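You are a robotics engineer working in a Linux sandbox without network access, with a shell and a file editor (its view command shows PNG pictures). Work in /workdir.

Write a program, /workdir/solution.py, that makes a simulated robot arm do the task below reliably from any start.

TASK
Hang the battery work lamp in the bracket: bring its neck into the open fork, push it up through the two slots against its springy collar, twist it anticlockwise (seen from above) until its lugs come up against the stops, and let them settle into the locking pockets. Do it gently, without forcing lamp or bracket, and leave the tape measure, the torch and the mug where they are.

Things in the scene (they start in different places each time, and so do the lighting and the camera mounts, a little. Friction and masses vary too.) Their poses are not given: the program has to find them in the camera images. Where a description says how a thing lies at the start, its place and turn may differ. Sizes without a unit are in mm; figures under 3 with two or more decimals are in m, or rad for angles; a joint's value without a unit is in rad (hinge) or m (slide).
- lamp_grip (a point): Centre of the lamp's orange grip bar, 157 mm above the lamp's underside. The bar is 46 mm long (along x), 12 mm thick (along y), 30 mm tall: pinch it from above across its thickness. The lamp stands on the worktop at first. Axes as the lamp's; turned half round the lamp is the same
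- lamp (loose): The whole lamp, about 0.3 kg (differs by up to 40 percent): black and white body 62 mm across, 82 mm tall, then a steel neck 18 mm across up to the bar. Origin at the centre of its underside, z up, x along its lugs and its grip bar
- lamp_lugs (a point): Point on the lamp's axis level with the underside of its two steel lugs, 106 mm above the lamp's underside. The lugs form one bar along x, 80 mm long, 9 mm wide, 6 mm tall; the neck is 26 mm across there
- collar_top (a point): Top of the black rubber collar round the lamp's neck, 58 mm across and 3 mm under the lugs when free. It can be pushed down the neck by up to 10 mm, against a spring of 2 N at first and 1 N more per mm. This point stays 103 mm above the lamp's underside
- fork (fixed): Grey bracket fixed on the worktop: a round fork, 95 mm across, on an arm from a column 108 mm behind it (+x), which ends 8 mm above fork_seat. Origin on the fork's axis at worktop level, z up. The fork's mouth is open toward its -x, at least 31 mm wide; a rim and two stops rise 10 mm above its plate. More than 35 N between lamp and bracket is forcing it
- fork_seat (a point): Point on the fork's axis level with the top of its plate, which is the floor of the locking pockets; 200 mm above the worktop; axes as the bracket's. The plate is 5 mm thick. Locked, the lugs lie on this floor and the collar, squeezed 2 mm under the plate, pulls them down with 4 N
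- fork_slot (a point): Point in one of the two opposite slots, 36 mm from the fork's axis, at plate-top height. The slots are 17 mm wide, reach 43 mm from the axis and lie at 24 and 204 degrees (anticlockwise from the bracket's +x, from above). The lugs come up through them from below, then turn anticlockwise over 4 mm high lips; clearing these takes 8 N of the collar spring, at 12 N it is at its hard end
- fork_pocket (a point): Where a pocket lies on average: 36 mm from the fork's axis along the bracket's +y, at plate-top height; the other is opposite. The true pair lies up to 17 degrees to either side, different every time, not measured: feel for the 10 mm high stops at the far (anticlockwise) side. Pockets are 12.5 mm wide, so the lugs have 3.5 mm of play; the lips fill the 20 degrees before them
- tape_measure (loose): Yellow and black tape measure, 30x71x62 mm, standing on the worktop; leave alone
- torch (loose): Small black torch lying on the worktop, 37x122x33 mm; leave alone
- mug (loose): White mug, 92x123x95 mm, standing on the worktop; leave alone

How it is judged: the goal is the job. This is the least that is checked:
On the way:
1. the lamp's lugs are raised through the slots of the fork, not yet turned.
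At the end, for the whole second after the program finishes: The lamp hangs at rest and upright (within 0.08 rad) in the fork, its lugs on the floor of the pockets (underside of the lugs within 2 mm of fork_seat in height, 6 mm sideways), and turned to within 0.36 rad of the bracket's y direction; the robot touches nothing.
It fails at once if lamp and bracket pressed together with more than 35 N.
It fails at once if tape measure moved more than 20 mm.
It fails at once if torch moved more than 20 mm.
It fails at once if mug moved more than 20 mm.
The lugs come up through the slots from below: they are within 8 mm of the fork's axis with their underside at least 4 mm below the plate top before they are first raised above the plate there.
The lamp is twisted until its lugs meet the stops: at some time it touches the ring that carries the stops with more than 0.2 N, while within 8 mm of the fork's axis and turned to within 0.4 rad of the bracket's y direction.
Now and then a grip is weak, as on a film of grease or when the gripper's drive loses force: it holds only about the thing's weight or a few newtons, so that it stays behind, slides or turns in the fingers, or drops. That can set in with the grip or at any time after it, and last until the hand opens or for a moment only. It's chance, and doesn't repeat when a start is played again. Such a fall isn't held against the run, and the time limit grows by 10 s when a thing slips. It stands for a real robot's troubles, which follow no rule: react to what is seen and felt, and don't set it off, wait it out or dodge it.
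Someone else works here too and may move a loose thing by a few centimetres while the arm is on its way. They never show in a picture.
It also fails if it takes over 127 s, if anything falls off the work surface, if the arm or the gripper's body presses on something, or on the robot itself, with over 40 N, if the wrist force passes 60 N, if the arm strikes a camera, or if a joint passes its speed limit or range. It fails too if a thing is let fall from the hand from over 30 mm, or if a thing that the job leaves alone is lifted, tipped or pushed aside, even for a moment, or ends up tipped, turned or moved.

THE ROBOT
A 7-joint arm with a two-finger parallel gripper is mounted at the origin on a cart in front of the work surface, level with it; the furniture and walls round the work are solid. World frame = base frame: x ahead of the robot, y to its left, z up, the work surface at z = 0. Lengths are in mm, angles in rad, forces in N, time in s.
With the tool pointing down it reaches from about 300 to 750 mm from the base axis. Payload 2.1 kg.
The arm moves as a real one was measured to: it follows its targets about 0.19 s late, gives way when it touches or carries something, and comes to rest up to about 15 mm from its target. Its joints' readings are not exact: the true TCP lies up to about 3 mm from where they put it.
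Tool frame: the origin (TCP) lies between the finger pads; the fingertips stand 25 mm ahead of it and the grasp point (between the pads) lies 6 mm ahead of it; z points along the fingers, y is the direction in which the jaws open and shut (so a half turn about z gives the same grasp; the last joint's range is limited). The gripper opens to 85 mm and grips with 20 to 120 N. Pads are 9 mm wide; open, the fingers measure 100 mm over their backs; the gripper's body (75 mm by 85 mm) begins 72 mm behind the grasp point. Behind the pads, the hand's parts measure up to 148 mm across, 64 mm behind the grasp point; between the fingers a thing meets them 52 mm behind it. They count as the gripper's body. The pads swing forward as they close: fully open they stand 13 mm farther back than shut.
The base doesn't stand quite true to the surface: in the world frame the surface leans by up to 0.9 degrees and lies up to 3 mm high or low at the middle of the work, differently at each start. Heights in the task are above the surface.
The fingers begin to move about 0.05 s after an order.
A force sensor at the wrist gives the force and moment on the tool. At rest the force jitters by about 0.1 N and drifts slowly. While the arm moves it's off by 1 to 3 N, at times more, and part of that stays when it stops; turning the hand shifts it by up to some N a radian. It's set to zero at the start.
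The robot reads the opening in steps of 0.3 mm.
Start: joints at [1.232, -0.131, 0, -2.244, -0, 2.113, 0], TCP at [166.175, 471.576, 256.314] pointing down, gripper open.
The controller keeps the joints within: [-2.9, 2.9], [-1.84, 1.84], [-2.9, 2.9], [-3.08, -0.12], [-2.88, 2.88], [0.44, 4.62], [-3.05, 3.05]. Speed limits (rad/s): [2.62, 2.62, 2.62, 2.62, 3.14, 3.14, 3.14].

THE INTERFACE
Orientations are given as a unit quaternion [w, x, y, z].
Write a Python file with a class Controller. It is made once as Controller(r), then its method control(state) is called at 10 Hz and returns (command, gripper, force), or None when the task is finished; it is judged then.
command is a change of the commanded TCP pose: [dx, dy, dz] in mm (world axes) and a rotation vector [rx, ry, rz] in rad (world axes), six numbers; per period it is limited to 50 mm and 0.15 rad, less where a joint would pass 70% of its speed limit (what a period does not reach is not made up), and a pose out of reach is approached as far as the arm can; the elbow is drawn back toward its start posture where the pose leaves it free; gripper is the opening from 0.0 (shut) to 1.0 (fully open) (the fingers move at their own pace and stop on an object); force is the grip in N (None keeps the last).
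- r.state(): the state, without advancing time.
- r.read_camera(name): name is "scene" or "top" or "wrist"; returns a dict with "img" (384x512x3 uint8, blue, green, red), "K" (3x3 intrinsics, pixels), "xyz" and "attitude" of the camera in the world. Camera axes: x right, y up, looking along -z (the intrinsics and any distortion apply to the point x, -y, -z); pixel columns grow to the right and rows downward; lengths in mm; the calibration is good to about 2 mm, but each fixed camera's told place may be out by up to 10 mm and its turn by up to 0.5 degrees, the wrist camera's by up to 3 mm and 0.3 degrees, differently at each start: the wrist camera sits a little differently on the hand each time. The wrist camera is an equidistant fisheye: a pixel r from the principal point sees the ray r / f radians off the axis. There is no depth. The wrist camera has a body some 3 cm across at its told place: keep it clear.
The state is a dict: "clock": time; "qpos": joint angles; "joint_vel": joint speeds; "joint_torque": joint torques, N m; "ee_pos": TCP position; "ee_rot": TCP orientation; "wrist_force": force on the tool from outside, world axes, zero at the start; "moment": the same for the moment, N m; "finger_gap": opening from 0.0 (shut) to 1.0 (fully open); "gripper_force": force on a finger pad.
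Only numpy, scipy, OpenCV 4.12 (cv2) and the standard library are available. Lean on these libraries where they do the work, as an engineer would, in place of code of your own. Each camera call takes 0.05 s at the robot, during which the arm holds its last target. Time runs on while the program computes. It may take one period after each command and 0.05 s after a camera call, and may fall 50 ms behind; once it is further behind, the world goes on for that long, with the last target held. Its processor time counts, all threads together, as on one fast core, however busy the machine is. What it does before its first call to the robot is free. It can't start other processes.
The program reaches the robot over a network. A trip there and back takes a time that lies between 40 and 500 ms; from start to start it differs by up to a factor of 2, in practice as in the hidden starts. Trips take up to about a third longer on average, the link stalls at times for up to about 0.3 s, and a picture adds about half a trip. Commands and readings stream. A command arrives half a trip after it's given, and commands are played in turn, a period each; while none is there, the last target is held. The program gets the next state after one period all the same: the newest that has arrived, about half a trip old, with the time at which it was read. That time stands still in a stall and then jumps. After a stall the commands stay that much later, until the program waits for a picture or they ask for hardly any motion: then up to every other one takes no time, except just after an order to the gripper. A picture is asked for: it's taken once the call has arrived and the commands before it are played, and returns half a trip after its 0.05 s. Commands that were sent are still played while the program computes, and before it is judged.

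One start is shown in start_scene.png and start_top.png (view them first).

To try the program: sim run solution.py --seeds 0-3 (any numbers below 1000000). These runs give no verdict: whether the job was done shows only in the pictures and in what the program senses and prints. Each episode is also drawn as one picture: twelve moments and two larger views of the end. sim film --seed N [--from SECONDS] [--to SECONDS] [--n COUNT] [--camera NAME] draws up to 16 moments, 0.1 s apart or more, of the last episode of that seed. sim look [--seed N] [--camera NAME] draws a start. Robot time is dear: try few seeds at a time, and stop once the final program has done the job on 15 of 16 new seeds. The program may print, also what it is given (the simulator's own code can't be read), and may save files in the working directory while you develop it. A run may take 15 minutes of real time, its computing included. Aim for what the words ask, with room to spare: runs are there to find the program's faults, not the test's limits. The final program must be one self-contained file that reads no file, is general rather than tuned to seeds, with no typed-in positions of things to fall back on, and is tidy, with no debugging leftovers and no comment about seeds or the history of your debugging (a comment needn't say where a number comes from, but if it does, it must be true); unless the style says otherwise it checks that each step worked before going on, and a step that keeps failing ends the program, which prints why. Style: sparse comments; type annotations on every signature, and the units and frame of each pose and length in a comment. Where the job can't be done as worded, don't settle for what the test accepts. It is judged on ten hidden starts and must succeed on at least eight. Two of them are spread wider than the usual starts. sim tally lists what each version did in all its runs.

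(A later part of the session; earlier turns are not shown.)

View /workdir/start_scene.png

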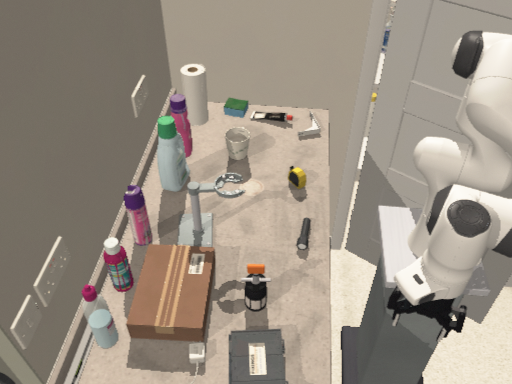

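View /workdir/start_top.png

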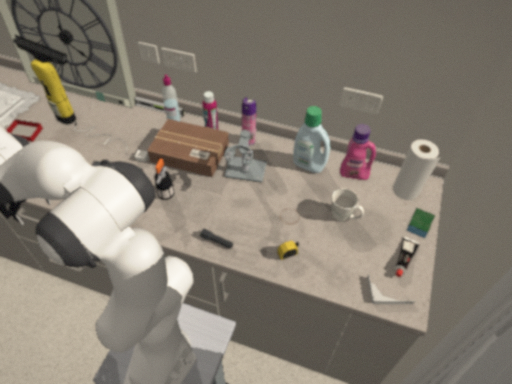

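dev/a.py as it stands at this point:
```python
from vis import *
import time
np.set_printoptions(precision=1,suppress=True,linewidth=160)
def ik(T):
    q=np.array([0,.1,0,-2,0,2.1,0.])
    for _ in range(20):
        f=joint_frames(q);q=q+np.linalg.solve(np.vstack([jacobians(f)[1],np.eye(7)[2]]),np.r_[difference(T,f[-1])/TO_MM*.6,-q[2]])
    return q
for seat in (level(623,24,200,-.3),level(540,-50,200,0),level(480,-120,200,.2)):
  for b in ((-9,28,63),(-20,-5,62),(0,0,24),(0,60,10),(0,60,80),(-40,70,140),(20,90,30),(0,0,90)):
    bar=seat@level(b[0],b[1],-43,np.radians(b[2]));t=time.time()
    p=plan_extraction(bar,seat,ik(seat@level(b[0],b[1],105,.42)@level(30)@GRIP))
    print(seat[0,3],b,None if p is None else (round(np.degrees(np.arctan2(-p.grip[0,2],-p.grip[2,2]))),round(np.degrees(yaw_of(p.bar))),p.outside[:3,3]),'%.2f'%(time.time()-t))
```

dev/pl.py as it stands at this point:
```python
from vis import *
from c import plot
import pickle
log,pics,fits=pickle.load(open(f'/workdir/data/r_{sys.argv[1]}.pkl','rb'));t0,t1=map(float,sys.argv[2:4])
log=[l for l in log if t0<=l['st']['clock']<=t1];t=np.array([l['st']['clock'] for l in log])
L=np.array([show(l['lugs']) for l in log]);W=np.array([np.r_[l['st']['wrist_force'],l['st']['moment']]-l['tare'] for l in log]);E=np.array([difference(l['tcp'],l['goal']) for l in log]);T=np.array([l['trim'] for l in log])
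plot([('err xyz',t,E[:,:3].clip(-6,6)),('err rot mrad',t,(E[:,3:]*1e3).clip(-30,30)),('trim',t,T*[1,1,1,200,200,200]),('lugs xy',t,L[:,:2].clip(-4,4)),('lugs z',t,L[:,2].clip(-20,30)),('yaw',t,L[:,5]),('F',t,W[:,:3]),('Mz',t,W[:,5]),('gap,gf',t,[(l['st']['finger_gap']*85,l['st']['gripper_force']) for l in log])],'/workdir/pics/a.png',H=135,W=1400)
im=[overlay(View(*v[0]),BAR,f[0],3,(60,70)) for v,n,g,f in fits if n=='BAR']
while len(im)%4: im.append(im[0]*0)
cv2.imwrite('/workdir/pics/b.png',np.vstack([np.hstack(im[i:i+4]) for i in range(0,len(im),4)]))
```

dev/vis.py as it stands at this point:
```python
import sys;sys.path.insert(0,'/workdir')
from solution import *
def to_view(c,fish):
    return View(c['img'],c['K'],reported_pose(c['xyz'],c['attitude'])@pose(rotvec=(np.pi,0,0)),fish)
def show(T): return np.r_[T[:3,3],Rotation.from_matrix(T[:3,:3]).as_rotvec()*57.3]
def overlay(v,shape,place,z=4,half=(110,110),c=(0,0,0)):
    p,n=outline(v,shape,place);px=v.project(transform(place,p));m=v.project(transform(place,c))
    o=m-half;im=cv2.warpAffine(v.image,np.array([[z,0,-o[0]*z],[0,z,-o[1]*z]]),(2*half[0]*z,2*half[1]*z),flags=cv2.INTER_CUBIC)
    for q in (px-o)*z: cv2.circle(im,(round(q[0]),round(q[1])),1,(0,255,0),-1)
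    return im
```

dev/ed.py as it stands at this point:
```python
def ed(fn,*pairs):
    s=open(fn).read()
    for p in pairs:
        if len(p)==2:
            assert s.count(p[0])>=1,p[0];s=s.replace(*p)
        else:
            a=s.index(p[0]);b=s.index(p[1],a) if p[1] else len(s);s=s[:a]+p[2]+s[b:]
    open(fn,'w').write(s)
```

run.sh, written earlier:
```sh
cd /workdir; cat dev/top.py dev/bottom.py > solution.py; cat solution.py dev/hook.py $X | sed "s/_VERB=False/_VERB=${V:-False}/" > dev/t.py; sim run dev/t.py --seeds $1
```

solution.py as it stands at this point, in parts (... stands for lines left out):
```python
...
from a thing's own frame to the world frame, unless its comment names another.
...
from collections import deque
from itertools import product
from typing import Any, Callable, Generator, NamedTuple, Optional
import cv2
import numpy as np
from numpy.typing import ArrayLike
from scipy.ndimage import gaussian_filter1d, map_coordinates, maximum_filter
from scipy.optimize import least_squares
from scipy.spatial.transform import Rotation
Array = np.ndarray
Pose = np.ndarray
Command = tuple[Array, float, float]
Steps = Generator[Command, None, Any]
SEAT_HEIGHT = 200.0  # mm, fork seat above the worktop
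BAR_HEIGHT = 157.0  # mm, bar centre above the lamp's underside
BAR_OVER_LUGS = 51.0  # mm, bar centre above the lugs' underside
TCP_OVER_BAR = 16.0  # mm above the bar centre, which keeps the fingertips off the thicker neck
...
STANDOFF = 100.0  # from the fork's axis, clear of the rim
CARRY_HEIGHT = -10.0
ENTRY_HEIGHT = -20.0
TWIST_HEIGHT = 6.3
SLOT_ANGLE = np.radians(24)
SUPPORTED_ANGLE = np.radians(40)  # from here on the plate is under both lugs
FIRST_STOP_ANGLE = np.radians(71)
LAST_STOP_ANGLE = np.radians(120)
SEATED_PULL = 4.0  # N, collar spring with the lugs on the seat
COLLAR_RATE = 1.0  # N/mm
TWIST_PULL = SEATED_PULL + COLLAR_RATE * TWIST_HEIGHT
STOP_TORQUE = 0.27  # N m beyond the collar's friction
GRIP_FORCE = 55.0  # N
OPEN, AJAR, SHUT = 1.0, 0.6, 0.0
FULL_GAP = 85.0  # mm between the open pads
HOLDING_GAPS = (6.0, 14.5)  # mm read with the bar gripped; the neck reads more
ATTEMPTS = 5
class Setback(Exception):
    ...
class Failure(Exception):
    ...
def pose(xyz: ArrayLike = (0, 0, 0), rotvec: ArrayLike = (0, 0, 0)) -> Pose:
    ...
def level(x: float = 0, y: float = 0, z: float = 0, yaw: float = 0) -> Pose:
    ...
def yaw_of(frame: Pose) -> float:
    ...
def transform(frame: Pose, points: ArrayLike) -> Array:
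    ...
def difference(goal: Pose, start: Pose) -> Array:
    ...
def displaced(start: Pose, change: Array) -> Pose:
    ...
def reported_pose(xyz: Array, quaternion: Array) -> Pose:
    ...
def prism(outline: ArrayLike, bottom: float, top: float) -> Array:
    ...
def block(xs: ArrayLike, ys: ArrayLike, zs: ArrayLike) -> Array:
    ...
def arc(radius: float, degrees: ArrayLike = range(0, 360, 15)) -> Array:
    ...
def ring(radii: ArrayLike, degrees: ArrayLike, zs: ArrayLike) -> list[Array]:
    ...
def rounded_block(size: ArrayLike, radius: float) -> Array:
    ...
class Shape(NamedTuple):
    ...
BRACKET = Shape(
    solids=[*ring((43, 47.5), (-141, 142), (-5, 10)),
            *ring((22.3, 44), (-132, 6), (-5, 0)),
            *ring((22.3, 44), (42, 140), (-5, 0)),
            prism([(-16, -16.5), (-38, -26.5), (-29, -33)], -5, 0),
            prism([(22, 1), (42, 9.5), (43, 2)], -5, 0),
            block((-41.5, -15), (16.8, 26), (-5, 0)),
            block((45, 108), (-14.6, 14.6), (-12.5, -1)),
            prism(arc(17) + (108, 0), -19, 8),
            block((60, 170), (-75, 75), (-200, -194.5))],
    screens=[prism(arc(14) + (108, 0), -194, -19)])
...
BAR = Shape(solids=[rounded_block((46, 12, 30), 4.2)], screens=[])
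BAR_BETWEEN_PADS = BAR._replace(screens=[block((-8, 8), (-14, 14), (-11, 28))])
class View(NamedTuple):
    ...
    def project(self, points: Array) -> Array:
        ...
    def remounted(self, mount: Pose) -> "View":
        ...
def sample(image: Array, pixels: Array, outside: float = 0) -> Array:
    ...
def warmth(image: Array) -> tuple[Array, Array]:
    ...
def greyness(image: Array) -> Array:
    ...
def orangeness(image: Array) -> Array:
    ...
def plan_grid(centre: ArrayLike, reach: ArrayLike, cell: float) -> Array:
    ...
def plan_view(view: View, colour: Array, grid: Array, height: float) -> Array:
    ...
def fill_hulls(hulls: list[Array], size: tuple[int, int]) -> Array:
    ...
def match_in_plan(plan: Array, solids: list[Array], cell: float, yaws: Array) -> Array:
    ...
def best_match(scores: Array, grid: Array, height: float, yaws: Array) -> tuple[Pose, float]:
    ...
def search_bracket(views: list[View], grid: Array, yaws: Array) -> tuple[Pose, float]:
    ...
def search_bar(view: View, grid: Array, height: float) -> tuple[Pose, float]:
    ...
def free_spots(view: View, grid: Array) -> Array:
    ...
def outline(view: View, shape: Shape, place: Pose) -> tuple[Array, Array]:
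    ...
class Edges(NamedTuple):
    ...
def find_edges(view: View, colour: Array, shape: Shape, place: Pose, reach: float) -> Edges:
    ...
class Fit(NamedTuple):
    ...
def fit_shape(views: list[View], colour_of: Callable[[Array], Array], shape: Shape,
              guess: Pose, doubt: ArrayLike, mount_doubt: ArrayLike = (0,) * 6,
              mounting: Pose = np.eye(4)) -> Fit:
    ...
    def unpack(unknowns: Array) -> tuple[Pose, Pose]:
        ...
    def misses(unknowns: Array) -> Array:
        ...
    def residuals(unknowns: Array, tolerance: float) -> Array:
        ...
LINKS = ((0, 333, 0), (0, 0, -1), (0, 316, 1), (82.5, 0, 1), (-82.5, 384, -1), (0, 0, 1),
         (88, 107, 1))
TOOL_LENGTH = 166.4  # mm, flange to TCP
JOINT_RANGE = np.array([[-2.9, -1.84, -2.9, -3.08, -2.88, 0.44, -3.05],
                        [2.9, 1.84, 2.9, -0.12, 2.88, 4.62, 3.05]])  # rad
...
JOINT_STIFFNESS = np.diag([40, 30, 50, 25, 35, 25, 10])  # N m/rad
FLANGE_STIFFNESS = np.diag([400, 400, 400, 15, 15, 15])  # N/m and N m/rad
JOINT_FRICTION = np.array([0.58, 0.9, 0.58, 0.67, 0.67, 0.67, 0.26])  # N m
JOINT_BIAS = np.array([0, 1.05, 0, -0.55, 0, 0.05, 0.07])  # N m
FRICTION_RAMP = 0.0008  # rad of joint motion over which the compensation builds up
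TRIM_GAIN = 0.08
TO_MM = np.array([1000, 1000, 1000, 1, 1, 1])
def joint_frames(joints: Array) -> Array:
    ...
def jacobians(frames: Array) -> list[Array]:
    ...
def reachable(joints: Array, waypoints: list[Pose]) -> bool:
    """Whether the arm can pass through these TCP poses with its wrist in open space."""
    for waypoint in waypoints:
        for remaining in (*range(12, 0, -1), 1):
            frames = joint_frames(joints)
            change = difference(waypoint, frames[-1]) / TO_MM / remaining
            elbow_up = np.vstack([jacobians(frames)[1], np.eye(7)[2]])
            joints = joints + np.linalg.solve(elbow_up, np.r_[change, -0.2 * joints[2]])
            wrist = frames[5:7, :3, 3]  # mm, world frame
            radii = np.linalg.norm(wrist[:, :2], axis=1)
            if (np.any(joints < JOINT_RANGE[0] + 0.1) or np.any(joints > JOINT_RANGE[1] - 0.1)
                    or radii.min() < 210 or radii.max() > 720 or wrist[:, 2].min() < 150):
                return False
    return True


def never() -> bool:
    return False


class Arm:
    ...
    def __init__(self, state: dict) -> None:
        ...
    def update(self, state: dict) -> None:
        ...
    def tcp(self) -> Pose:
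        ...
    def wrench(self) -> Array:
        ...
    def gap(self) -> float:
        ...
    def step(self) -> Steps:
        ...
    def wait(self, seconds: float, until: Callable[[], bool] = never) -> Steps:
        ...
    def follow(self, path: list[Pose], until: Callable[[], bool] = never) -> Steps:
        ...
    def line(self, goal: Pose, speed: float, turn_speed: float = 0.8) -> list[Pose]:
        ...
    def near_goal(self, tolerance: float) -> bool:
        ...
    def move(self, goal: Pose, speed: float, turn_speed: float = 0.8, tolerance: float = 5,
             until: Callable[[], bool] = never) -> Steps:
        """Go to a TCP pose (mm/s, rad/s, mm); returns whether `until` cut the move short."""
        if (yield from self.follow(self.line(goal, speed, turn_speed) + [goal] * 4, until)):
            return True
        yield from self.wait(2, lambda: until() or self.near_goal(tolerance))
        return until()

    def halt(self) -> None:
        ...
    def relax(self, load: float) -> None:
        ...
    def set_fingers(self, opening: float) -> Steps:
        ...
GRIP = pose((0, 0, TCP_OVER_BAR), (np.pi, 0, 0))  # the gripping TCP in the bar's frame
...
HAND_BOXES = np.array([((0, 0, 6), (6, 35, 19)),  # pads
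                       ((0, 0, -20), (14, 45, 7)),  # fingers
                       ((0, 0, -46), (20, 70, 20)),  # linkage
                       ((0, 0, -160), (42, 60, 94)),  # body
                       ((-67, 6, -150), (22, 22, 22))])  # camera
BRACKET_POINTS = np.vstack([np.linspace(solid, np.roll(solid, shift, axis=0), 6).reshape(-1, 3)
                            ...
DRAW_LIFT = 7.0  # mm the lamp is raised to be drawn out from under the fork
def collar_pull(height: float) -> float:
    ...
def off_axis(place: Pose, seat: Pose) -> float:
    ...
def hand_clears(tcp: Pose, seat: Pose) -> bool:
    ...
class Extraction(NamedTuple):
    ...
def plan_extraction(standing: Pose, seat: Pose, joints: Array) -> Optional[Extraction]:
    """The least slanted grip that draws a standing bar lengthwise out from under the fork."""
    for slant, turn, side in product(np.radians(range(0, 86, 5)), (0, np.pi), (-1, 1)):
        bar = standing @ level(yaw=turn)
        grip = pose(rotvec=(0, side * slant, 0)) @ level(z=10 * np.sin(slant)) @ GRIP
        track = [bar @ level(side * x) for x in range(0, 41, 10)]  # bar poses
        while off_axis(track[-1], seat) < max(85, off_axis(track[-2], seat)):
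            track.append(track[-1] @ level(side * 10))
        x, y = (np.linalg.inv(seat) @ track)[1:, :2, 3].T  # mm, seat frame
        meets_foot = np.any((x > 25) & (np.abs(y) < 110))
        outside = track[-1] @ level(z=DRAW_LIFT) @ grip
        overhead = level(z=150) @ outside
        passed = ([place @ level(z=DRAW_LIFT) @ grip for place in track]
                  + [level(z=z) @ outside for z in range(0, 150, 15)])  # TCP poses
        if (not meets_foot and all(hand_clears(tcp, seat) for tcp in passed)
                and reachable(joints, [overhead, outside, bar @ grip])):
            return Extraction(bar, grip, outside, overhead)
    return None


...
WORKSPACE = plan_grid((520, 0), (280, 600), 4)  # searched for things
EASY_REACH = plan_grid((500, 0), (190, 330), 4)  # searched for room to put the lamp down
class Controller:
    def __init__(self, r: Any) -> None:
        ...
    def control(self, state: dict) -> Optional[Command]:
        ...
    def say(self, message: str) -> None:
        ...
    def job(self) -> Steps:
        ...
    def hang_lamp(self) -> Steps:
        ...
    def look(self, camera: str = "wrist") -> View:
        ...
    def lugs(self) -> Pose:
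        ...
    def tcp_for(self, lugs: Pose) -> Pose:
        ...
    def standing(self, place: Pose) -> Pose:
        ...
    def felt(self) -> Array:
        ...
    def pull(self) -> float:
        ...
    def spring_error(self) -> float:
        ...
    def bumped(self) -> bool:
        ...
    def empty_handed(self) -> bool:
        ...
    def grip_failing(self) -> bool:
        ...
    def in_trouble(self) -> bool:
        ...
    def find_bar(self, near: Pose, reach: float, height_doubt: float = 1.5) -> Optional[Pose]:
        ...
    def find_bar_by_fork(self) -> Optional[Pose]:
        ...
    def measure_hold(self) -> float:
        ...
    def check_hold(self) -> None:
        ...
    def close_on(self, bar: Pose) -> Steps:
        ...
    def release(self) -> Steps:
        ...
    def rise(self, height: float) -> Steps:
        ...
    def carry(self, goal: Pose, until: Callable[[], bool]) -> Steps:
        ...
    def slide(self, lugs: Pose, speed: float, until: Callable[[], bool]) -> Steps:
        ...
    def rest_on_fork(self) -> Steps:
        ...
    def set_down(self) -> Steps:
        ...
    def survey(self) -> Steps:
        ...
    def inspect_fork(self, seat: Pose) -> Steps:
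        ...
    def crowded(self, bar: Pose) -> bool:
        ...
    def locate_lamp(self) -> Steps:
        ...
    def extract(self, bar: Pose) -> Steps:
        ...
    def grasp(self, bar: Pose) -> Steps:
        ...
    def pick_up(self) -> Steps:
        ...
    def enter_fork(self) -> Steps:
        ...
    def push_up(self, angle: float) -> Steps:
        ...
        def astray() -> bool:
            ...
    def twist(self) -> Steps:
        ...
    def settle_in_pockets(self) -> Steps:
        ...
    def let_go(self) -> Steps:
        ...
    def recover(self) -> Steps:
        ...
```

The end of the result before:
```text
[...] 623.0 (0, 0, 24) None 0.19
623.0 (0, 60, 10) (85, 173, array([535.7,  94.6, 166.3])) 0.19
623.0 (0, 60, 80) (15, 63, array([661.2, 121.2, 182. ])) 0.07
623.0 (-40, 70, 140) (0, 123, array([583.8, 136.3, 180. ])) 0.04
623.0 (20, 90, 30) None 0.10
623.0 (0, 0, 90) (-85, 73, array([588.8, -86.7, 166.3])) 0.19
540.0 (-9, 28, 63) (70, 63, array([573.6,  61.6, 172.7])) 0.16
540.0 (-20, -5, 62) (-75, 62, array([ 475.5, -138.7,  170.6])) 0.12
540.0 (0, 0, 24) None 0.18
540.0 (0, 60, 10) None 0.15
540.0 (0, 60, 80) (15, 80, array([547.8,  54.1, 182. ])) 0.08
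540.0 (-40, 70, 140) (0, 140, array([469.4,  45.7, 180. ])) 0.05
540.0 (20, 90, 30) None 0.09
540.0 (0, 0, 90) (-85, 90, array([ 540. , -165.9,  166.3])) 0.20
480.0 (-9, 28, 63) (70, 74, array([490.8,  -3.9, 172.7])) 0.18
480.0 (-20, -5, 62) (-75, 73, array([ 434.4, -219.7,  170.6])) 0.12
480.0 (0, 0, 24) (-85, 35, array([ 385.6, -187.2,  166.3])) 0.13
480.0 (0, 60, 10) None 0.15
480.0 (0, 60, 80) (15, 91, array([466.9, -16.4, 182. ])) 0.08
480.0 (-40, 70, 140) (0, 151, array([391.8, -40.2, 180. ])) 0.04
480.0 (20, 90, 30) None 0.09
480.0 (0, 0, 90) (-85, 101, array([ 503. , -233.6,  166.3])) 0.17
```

```bash
cd /workdir/dev; cat >> a.py <<'E'
import solution as so,inspect
exec(inspect.getsource(so.reachable).replace("return False","print('   no',waypoint[:3,3],remaining,joints,radii,wrist[:,2]);return False"),so.__dict__)
print('--')
for seat in (level(623,24,200,-.3),level(540,-50,200,0)):
    plan_extraction(seat@level(0,0,-43,.42),seat,ik(seat@level(0,0,105,.42)@level(30)@GRIP))
E
python3 a.py | sed -n '/^--/,$p'; V=True bash run.sh 13 | grep -v ' fit .* 1.00'; ls -t ../pics | head -1; cp ../pics/$(ls -t ../pics | head -1) ../pics/c.png
```

View /workdir/pics/c.png

```text
--
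   no [508.   10.1 316.3] 4 [ 0.5 -0.5  0.  -3.3  0.2  3.4  0.1] [299.9 351. ] [434. 361.]
   no [508.   10.1 316.3] 1 [-0.  -0.5  0.  -2.9  2.9  2.4  0.2] [254.3 355.6] [420.2 326.1]
   no [434.2 -97.2 166.3] 1 [-0.8  0.1  0.  -2.9  1.9  1.7 -3. ] [263.2 326.6] [288. 193.]
seed 13: ran (108.38 s, 0.86 s of it while the program computed)
  peaks (forces smoothed over 0.04 s; joint_speed as a share of its limit): {'wrist_N': 15.5, 'joint_speed': 0.51}; upsets: ['lamp was moved 32 mm at 4.6 s']
  printed:
    id 448555
         fit [ 2.5   2.13  1.9   0.02 -0.39  0.73] 0.85 [-3.15 -0.17  0.54 -0.08  0.37 -2.07]
         fit [ 0.  0.  0. -0.  0.  0.] 0.94 [-2.69 -1.25 -1.99  0.01 -0.07 -0.07]
         fit [ 0.  0.  0. -0.  0.  0.] 0.74 [-0.11  4.21 -3.25 -0.36  0.08  0.06]
     10.3 s  Fork found at [623.5  24.3 201.9] mm.
         fit [-2.02 -6.18 -0.06  0.02  0.   -0.09] 0.86 
         fit [ 0.22 -0.29 -0.21  0.02 -0.    9.71] 0.84 
         fit [-1.4   0.96 -0.12  0.02 -0.   -0.11] 0.85 
     12.4 s  The lamp stands under the fork; drawing it out.
         fit [ -1.47   0.22 -16.01   0.01   0.    -0.22] 0.90 
     55.7 s  Setback: the grip weakened or the lamp slipped in it.
         fit [ 0.05  0.   -0.11  0.    0.   -0.08] 0.90 
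         fit [ 0.46  0.18 -0.43  0.    0.    0.04] 0.97 
         fit [-0.1   0.01  0.12  0.    0.    0.14] 0.97 
     74.2 s  Lamp lifted, 4.3 N.
         fit [-0.01 -0.04 -0.07  0.01  0.    0.04] 0.97 
     80.7 s  Neck in the fork.
         fork offset in fork [ 0.2   0.25 -0.9 ] 0.44 held [ 0.15  0.02 16.52]
     86.0 s  Lugs above the lips, collar at 10.2 N.
    101.3 s  Stops felt at 109.5 degrees.
    103.7 s  Lugs landed -0.7 mm from the seat's height.
    106.2 s  Done: the lamp hangs 0.9 mm from the fork's axis, turned 107.2 degrees.
         fork offset end [ 0.06 -0.02 -0.21] 0.76 held [ 0.15  0.02 15.74]
         peak Mz 0.50 drag 0.09
seed 13 drawn, picture: /workdir/pics/film_34_13.png
1 run
film_34_13.png
```

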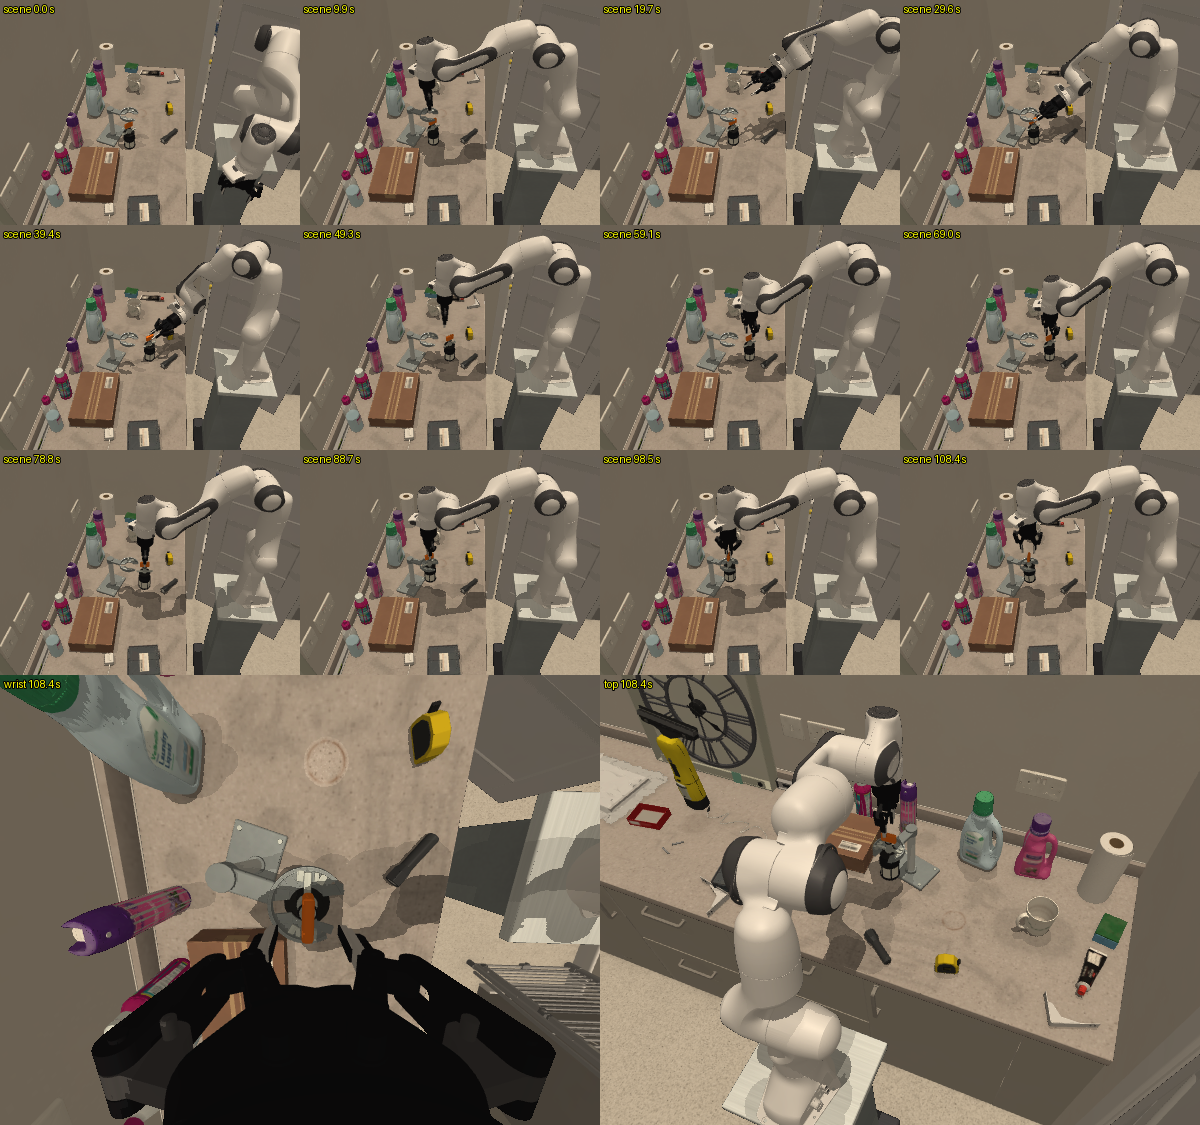

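```bash
cd /workdir/dev; python3 pl.py 448555 10 78; python3 - <<'E'
from vis import *
import pickle
np.set_printoptions(precision=2,suppress=True,linewidth=160)
log=pickle.load(open('../data/r_448555.pkl','rb'))[0]
q=log[80]['st']['qpos']
for i,l in enumerate(log[80:460]):
    f=joint_frames(q);J=jacobians(f)[1];Ji=np.linalg.pinv(J);q=q+Ji@(difference(l['goal'],f[-1])/TO_MM)-(np.eye(7)-Ji@J)[:,2]*q[2]*.07
    if i%25==0: print('%.1f'%l['st']['clock'],l['st']['qpos'],q)
E
```

View /workdir/pics/a.png

```text
15.2 [ 0.15  0.25 -0.1  -1.72  0.02  1.98 -0.07] [ 0.15  0.24 -0.1  -1.68  0.02  1.92 -0.07]
17.7 [ 0.05 -0.02 -0.06 -2.03  0.19  2.29 -0.36] [ 0.17 -0.29 -0.25 -2.46  0.88  2.67 -1.22]
20.2 [ 0.17 -0.35 -0.61 -2.62  1.55  2.22 -2.31] [-0.08 -0.28 -0.37 -2.61  1.62  2.13 -2.33]
22.7 [-0.11  0.09 -0.37 -2.6   1.82  1.95 -2.68] [-0.32  0.13 -0.17 -2.59  1.83  1.94 -2.72]
25.2 [-0.32  0.21 -0.01 -2.49  1.96  2.03 -2.7 ] [-0.29  0.23 -0.01 -2.46  1.99  2.05 -2.69]
27.7 [-0.39  0.23  0.09 -2.46  1.99  2.06 -2.69] [-0.29  0.21 -0.   -2.47  1.99  2.05 -2.67]
30.2 [-0.4   0.21  0.1  -2.46  1.98  2.07 -2.68] [-0.31  0.2  -0.01 -2.49  1.96  2.04 -2.68]
32.7 [-0.54  0.13  0.04 -2.58  1.81  1.97 -2.72] [-0.44  0.08 -0.05 -2.6   1.81  1.97 -2.68]
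35.2 [-0.52 -0.1  -0.06 -2.65  1.67  1.96 -2.53] [-0.52 -0.   -0.06 -2.63  1.7   1.94 -2.6 ]
37.7 [-0.58  0.14 -0.   -2.6   1.72  1.91 -2.69] [-0.56  0.16 -0.02 -2.59  1.73  1.91 -2.71]
40.2 [-0.64  0.16  0.07 -2.59  1.73  1.91 -2.71] [-0.61  0.12 -0.05 -2.62  1.66  1.87 -2.69]
42.7 [-0.71 -0.23  0.04 -2.64  1.54  1.87 -2.35] [-0.66 -0.29 -0.02 -2.65  1.52  1.88 -2.29]
45.2 [-0.45 -0.31  0.33 -2.39  0.7   2.46 -0.91] [-0.51  0.11  0.56 -1.83 -0.02  2.04 -0.1 ]
48.4 [-0.23  0.06  0.15 -1.96 -0.01  2.03 -0.19] [-0.27  0.02  0.17 -2.04 -0.    2.06 -0.21]
52.1 [-0.16  0.    0.07 -2.24  0.    2.26 -0.75] [-0.16  0.05  0.07 -2.27 -0.01  2.32 -0.75]
56.4 [-0.12  0.02  0.04 -2.25 -0.    2.28 -0.75] [-0.12  0.03  0.03 -2.25  0.    2.29 -0.75]
```

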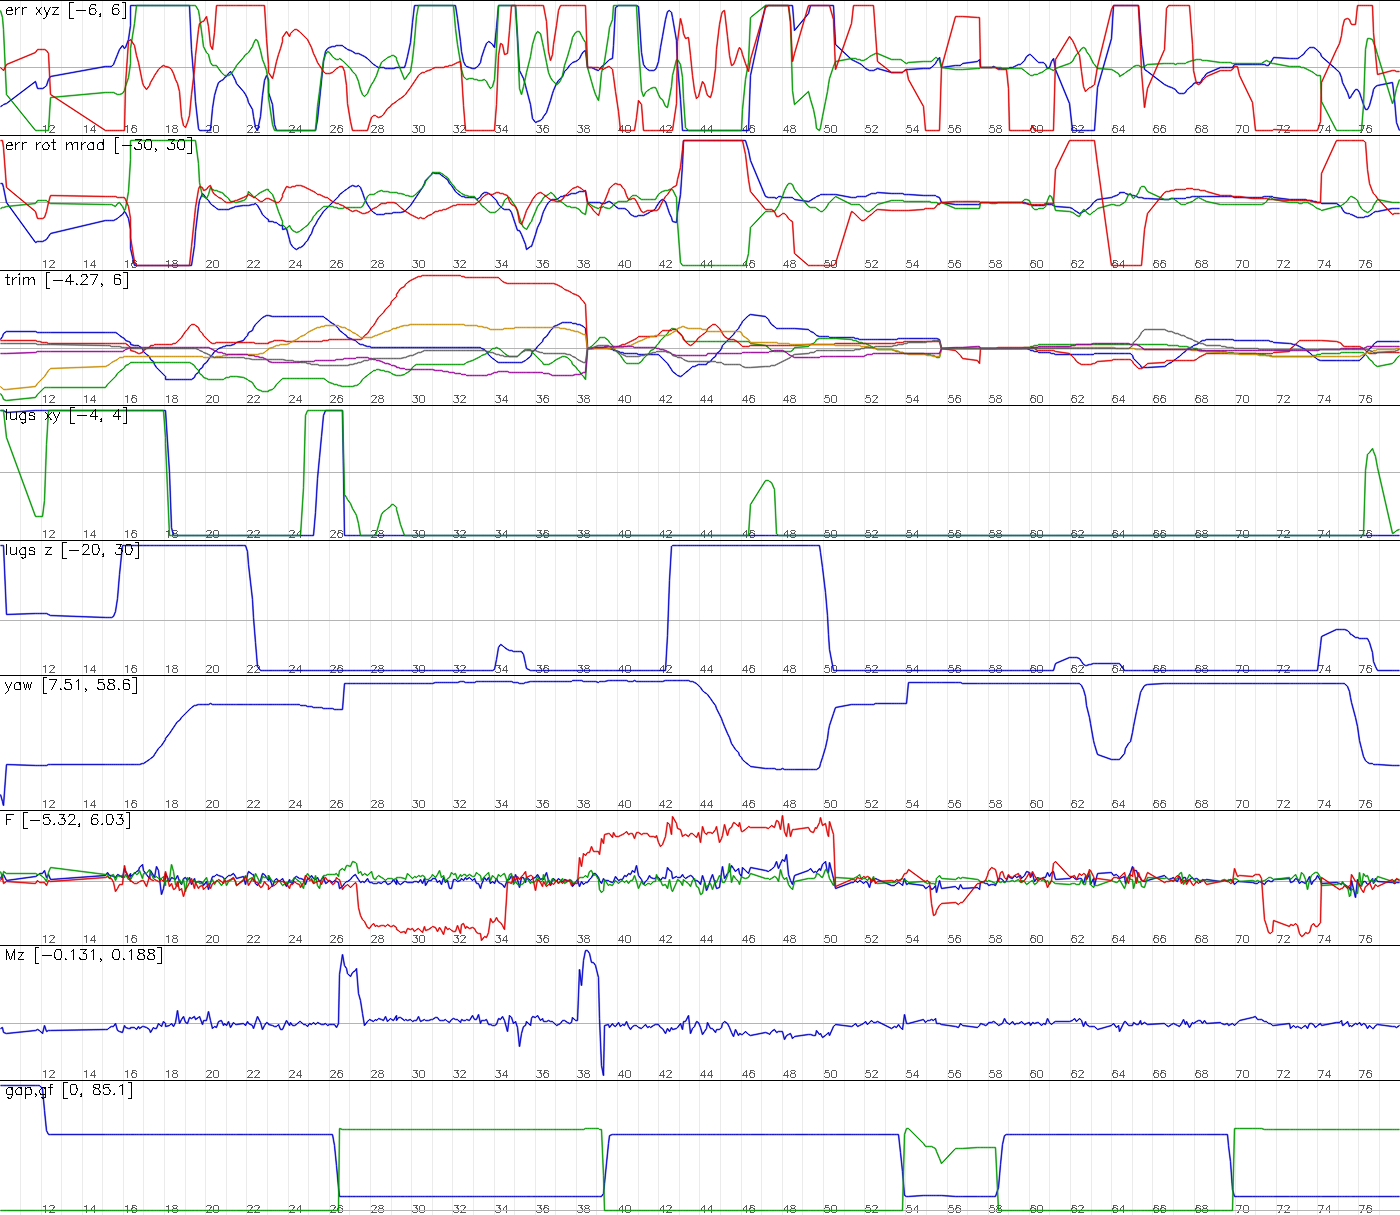

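```bash
cd /workdir/dev; python3 - <<'E'
from ed import ed
ed('arm.py',("            elbow_up =","            wrist = ",'''            jac = jacobians(frames)[1]
            elbow_return = -0.2 * joints[2] * np.eye(7)[2]
            joints = joints + elbow_return + np.linalg.pinv(jac) @ (change - jac @ elbow_return)
'''))
ed('bottom.py',("level(z=150) @ outside","level(z=120) @ outside"),("range(0, 150, 15)","range(0, 120, 15)"))
E
cat top.py arm.py bottom.py > ../solution.py; python3 a.py | cut -c1-130
cat > x2.py <<'E'
_tw=Controller.twist
def _t(s):
    s._k=getattr(s,'_k',0)+1;n=0
    for c in _tw(s):
        a=np.degrees(yaw_of(s.lugs()))
        if s._k==1 and a>30: raise Setback('INJECTED')
        if s._k==2 and a>55 and n<4: n+=1;c=(c[0],.16,c[2])
        yield c
Controller.twist=_t
E
X=dev/x2.py bash run.sh 4; python3 pl.py 457299 25 130
```

View /workdir/pics/a.png

```text
623.0 (-9, 28, 63) (-85, 46, array([528. , -44. , 166.3])) 0.37
623.0 (-20, -5, 62) (-75, 45, array([535.2, -41.7, 170.6])) 0.13
623.0 (0, 0, 24) None 0.18
623.0 (0, 60, 10) (85, 173, array([535.7,  94.6, 166.3])) 0.18
623.0 (0, 60, 80) (15, 63, array([661.2, 121.2, 182. ])) 0.07
623.0 (-40, 70, 140) (0, 123, array([583.8, 136.3, 180. ])) 0.04
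623.0 (20, 90, 30) None 0.09
623.0 (0, 0, 90) (-85, 73, array([588.8, -86.7, 166.3])) 0.17
540.0 (-9, 28, 63) (70, 63, array([573.6,  61.6, 172.7])) 0.15
540.0 (-20, -5, 62) (-75, 62, array([ 475.5, -138.7,  170.6])) 0.13
540.0 (0, 0, 24) None 0.17
540.0 (0, 60, 10) None 0.16
540.0 (0, 60, 80) (15, 80, array([547.8,  54.1, 182. ])) 0.07
540.0 (-40, 70, 140) (0, 140, array([469.4,  45.7, 180. ])) 0.04
540.0 (20, 90, 30) None 0.10
540.0 (0, 0, 90) (-85, 90, array([ 540. , -165.9,  166.3])) 0.19
480.0 (-9, 28, 63) (70, 74, array([490.8,  -3.9, 172.7])) 0.16
480.0 (-20, -5, 62) (-75, 73, array([ 434.4, -219.7,  170.6])) 0.11
480.0 (0, 0, 24) (-85, 35, array([ 385.6, -187.2,  166.3])) 0.13
480.0 (0, 60, 10) None 0.14
480.0 (0, 60, 80) (15, 91, array([466.9, -16.4, 182. ])) 0.07
480.0 (-40, 70, 140) (0, 151, array([391.8, -40.2, 180. ])) 0.04
480.0 (20, 90, 30) None 0.09
480.0 (0, 0, 90) (-85, 101, array([ 503. , -233.6,  166.3])) 0.17
--
   no [508.   10.1 286.3] 3 [ 0.9 -0.2 -1.  -3.  -0.2  4.1 -0. ] [240.8 376.6] [340.5 367.6]
   no [508.   10.1 286.3] 1 [-0.1 -0.4  0.1 -2.9  2.9  2.3  0.2] [258.  356.8] [397.1 300.9]
   no [434.2 -97.2 166.3] 5 [ 0.6 -0.6 -1.5 -2.9  1.7  2.3 -3. ] [264.  327.3] [327.5 232.5]
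seed 4: ran (111.75 s, 0.64 s of it while the program computed)
  peaks (forces smoothed over 0.04 s; joint_speed as a share of its limit): {'wrist_N': 14.42, 'joint_speed': 0.33}
  printed:
    id 457299
      9.5 s  Fork found at [551.2 -70.6 201. ] mm.
     21.6 s  Lamp lifted, 3.6 N.
     29.6 s  Neck in the fork.
         fork offset in fork [ 0.17  0.02 -0.3 ] 0.46 held [ 0.25  0.01 15.52]
     34.8 s  Lugs above the lips, collar at 9.8 N.
     36.1 s  Setback: INJECTED.
     61.8 s  Lamp lifted, 3.5 N.
     68.2 s  Neck in the fork.
         fork offset in fork [ 0.24  0.   -0.28] 0.44 held [ 0.73 -0.   15.29]
     73.4 s  Lugs above the lips, collar at 9.8 N.
     77.5 s  Setback: the grip gave way during the twist.
         fork offset in fork [-0.03  0.01 -0.36] 0.49 held [-0.98 -0.04 16.83]
     87.2 s  Setback: the grip gave way against the collar.
         fork offset in fork [-0.05  0.05 -0.39] 0.50 held [-0.84 -0.05 15.43]
     97.1 s  Lugs above the lips, collar at 9.7 N.
    104.5 s  Stops felt at 90.0 degrees.
    106.9 s  Lugs landed -0.4 mm from the seat's height.
    109.5 s  Done: the lamp hangs 1.1 mm from the fork's axis, turned 88.2 degrees.
         fork offset end [ 0.03  0.03 -0.4 ] 0.75 held [-0.84 -0.05 14.32]
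         peak Mz 0.49 drag 0.08
seed 4 drawn, picture: /workdir/pics/film_35_4.png
1 run
```

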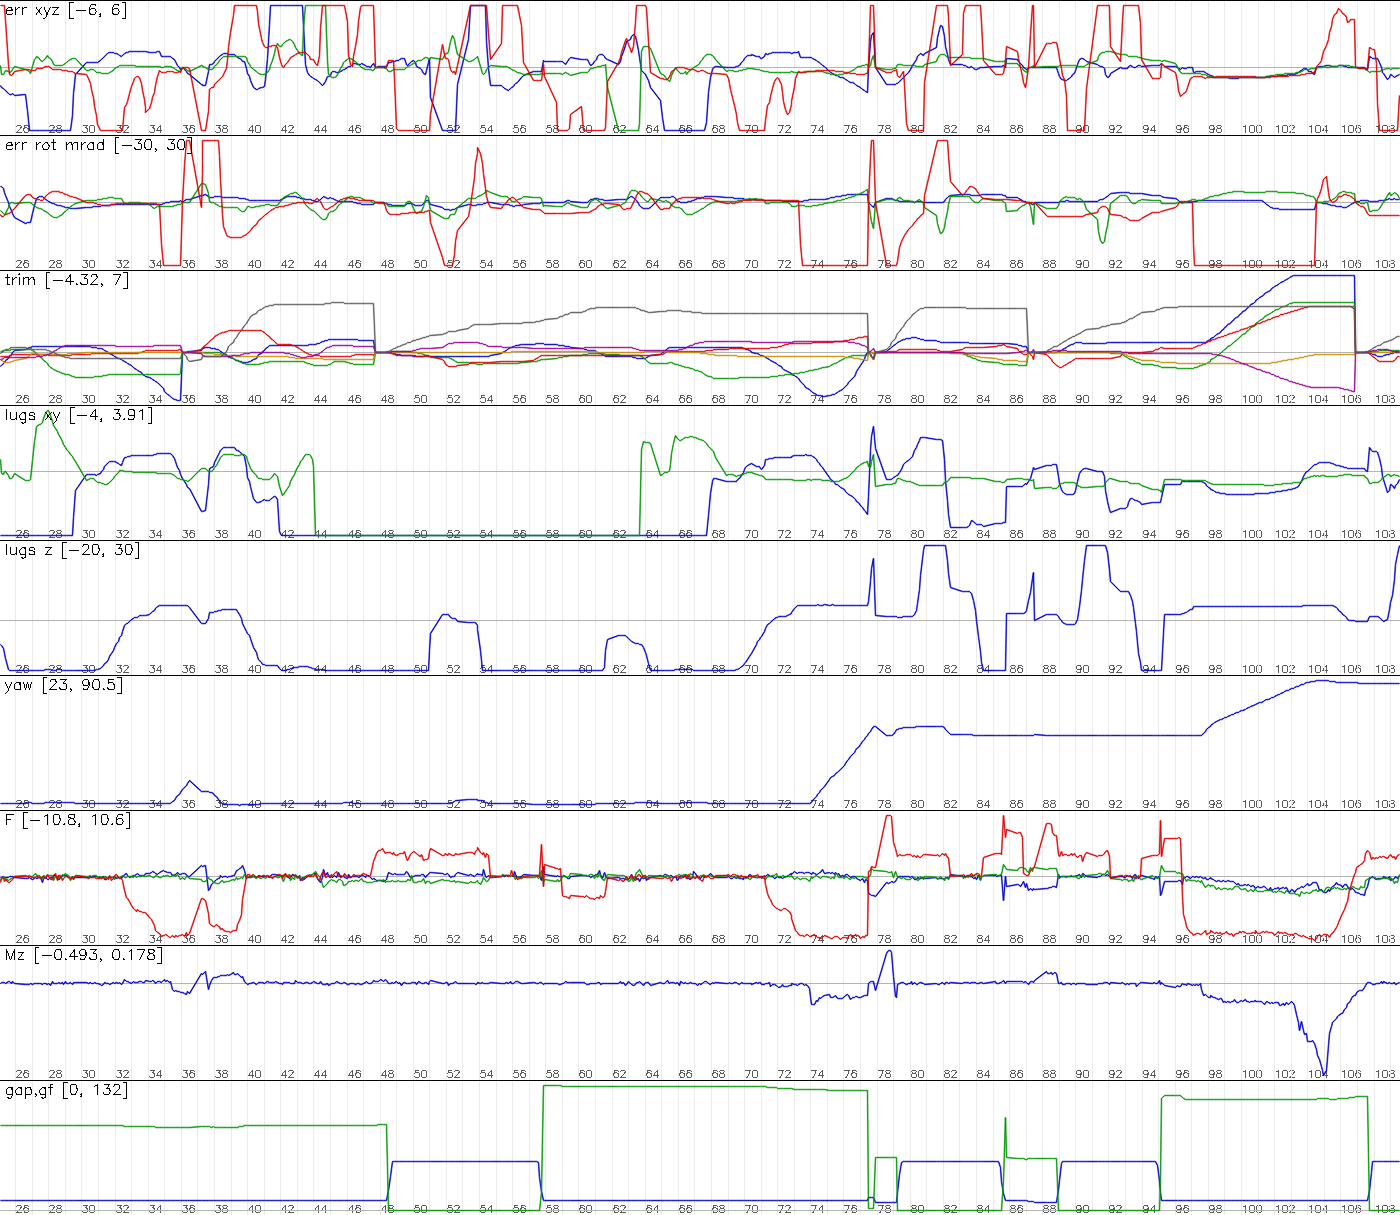

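```bash
cd /workdir/dev; python3 - <<'E'
from ed import ed
ed('arm.py',("            joints = joints + elbow_return + np.linalg.pinv(jac) @ (change - jac @ elbow_return)\n","            motion = elbow_return + np.linalg.pinv(jac) @ (change - jac @ elbow_return)  # rad\n            joints = joints + motion\n"),
("                    or radii.min() < 210","                    or np.abs(motion).max() > 0.45\n                    or radii.min() < 210"),
("self.near_goal(tolerance))\n        return until()","self.near_goal(tolerance))\n        if not until() and not self.near_goal(20):\n            raise Failure(\"the arm does not get where it is sent\")\n        return until()"))
ed('bottom.py',("150, 0.5)","150, 0.4)"))
E
cat top.py arm.py bottom.py > ../solution.py; python3 a.py | head -12| cut -c1-60; bash run.sh 100-107 | grep -v -e printed -e drawn -e 'fork offset' -e 'Neck in'
```

```text
623.0 (-9, 28, 63) (-85, 46, array([528. , -44. , 166.3])) 0
623.0 (-20, -5, 62) (-75, 45, array([535.2, -41.7, 170.6])) 
623.0 (0, 0, 24) None 0.18
623.0 (0, 60, 10) (85, 173, array([535.7,  94.6, 166.3])) 0.
623.0 (0, 60, 80) (15, 63, array([661.2, 121.2, 182. ])) 0.0
623.0 (-40, 70, 140) (0, 123, array([583.8, 136.3, 180. ])) 
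623.0 (20, 90, 30) None 0.10
623.0 (0, 0, 90) (-85, 73, array([588.8, -86.7, 166.3])) 0.2
540.0 (-9, 28, 63) (70, 63, array([573.6,  61.6, 172.7])) 0.
540.0 (-20, -5, 62) (-75, 62, array([ 475.5, -138.7,  170.6]
540.0 (0, 0, 24) None 0.19
540.0 (0, 60, 10) None 0.18
seed 100: ran (53.73 s, 0.56 s of it while the program computed)
  peaks (forces smoothed over 0.04 s; joint_speed as a share of its limit): {'wrist_N': 15.02, 'joint_speed': 0.34}
    id 455323
         fit [0. 0. 0. 0. 0. 0.] 0.57 [-4.4  -3.45 -2.13  0.13 -0.26 -0.02]
      8.5 s  Fork found at [ 492.4 -154.5  200.6] mm.
     20.9 s  Lamp lifted, 2.6 N.
     35.0 s  Lugs above the lips, collar at 9.9 N.
     47.2 s  Stops felt at 97.4 degrees.
     49.6 s  Lugs landed -0.5 mm from the seat's height.
     51.8 s  Done: the lamp hangs 1.5 mm from the fork's axis, turned 94.9 degrees.
         peak Mz 0.36 drag 0.09
seed 101: ran (59.63 s, 0.68 s of it while the program computed)
  peaks (forces smoothed over 0.04 s; joint_speed as a share of its limit): {'wrist_N': 13.66, 'joint_speed': 0.32}
    id 423275
      9.5 s  Fork found at [540.5 -37.5 200. ] mm.
     23.4 s  Lamp lifted, 2.6 N.
     37.4 s  Lugs above the lips, collar at 10.1 N.
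     52.8 s  Stops felt at 109.0 degrees.
     55.1 s  Lugs landed -0.6 mm from the seat's height.
     57.5 s  Done: the lamp hangs 1.2 mm from the fork's axis, turned 106.5 degrees.
         peak Mz 0.44 drag 0.09
seed 102: ran (49.96 s, 0.58 s of it while the program computed)
  peaks (forces smoothed over 0.04 s; joint_speed as a share of its limit): {'wrist_N': 14.49, 'joint_speed': 0.42}; upsets: ['lamp was moved 26 mm at 10.5 s']
    id 429690
         fit [ 0. -0.  0.  0. -0.  0.] 0.54 [ 0.64  4.96 -1.92 -0.42  0.19 -0.04]
      8.5 s  Fork found at [596.7 -29.6 197.8] mm.
     20.3 s  Lamp lifted, 3.3 N.
     32.2 s  Lugs above the lips, collar at 9.8 N.
     43.7 s  Stops felt at 93.5 degrees.
     45.9 s  Lugs landed -0.7 mm from the seat's height.
     48.1 s  Done: the lamp hangs 0.9 mm from the fork's axis, turned 90.8 degrees.
         peak Mz 0.47 drag 0.09
seed 103: ran (57.18 s, 0.68 s of it while the program computed)
  peaks (forces smoothed over 0.04 s; joint_speed as a share of its limit): {'wrist_N': 14.93, 'joint_speed': 0.35}; upsets: ['lamp was moved 18 mm at 13.9 s']
    id 413432
         fit [ 0.  0.  0. -0.  0. -0.] 0.50 [ 6.5   2.68 -2.4  -0.19  0.42 -0.01]
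     10.5 s  Fork found at [ 448.8 -233.8  197.6] mm.
     25.8 s  Lamp lifted, 4.1 N.
     41.1 s  Lugs above the lips, collar at 9.8 N.
     50.2 s  Stops felt at 82.0 degrees.
     52.5 s  Lugs landed -0.7 mm from the seat's height.
     55.0 s  Done: the lamp hangs 0.9 mm from the fork's axis, turned 79.4 degrees.
         peak Mz 0.48 drag 0.09
seed 104: ran (63.46 s, 0.64 s of it while the program computed)
  peaks (forces smoothed over 0.04 s; joint_speed as a share of its limit): {'wrist_N': 15.27, 'joint_speed': 0.33}
    id 442647
      9.1 s  Fork found at [650.9 -35.2 200.5] mm.
     17.6 s  Setback: the grip weakened or the lamp slipped in it.
     31.5 s  Lamp lifted, 3.3 N.
     42.9 s  Lugs above the lips, collar at 9.6 N.
     56.7 s  Stops felt at 102.9 degrees.
     59.1 s  Lugs landed -1.0 mm from the seat's height.
     61.5 s  Done: the lamp hangs 1.2 mm from the fork's axis, turned 100.8 degrees.
         peak Mz 0.44 drag 0.09
seed 105: ran (55.31 s, 0.58 s of it while the program computed)
  peaks (forces smoothed over 0.04 s; joint_speed as a share of its limit): {'wrist_N': 15.13, 'joint_speed': 0.33}; upsets: ['lamp was moved 29 mm at 15.4 s']
    id 446707
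      9.6 s  Fork found at [ 553.4 -185.3  203.4] mm.
     25.3 s  Lamp lifted, 3.7 N.
     39.1 s  Lugs above the lips, collar at 10.0 N.
     48.4 s  Stops felt at 85.3 degrees.
     50.7 s  Lugs landed -0.7 mm from the seat's height.
     53.2 s  Done: the lamp hangs 1.3 mm from the fork's axis, turned 82.7 degrees.
         peak Mz 0.51 drag 0.14
seed 106: ran (84.89 s, 0.62 s of it while the program computed)
  peaks (forces smoothed over 0.04 s; joint_speed as a share of its limit): {'wrist_N': 13.47, 'joint_speed': 0.35}
    id 443655
      9.4 s  Fork found at [ 463.9 -151.7  199.9] mm.
     22.1 s  Lamp lifted, 2.7 N.
     26.7 s  Setback: the grip weakened or the lamp slipped in it.
     43.4 s  Setback: the grip weakened or the lamp slipped in it.
     57.4 s  Lamp lifted, 2.9 N.
     69.7 s  Lugs above the lips, collar at 10.2 N.
     78.7 s  Stops felt at 82.9 degrees.
     80.8 s  Lugs landed -0.5 mm from the seat's height.
     83.0 s  Done: the lamp hangs 1.5 mm from the fork's axis, turned 80.3 degrees.
         peak Mz 0.43 drag 0.09
seed 107: ran (52.82 s, 0.55 s of it while the program computed)
  peaks (forces smoothed over 0.04 s; joint_speed as a share of its limit): {'wrist_N': 13.99, 'joint_speed': 0.33}
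    id 443663
      9.4 s  Fork found at [ 572.1 -155.3  200. ] mm.
     22.5 s  Lamp lifted, 3.2 N.
     36.3 s  Lugs above the lips, collar at 10.1 N.
     46.2 s  Stops felt at 80.7 degrees.
     48.4 s  Lugs landed -0.5 mm from the seat's height.
     50.8 s  Done: the lamp hangs 0.9 mm from the fork's axis, turned 78.2 degrees.
         peak Mz 0.43 drag 0.07
8 run
```

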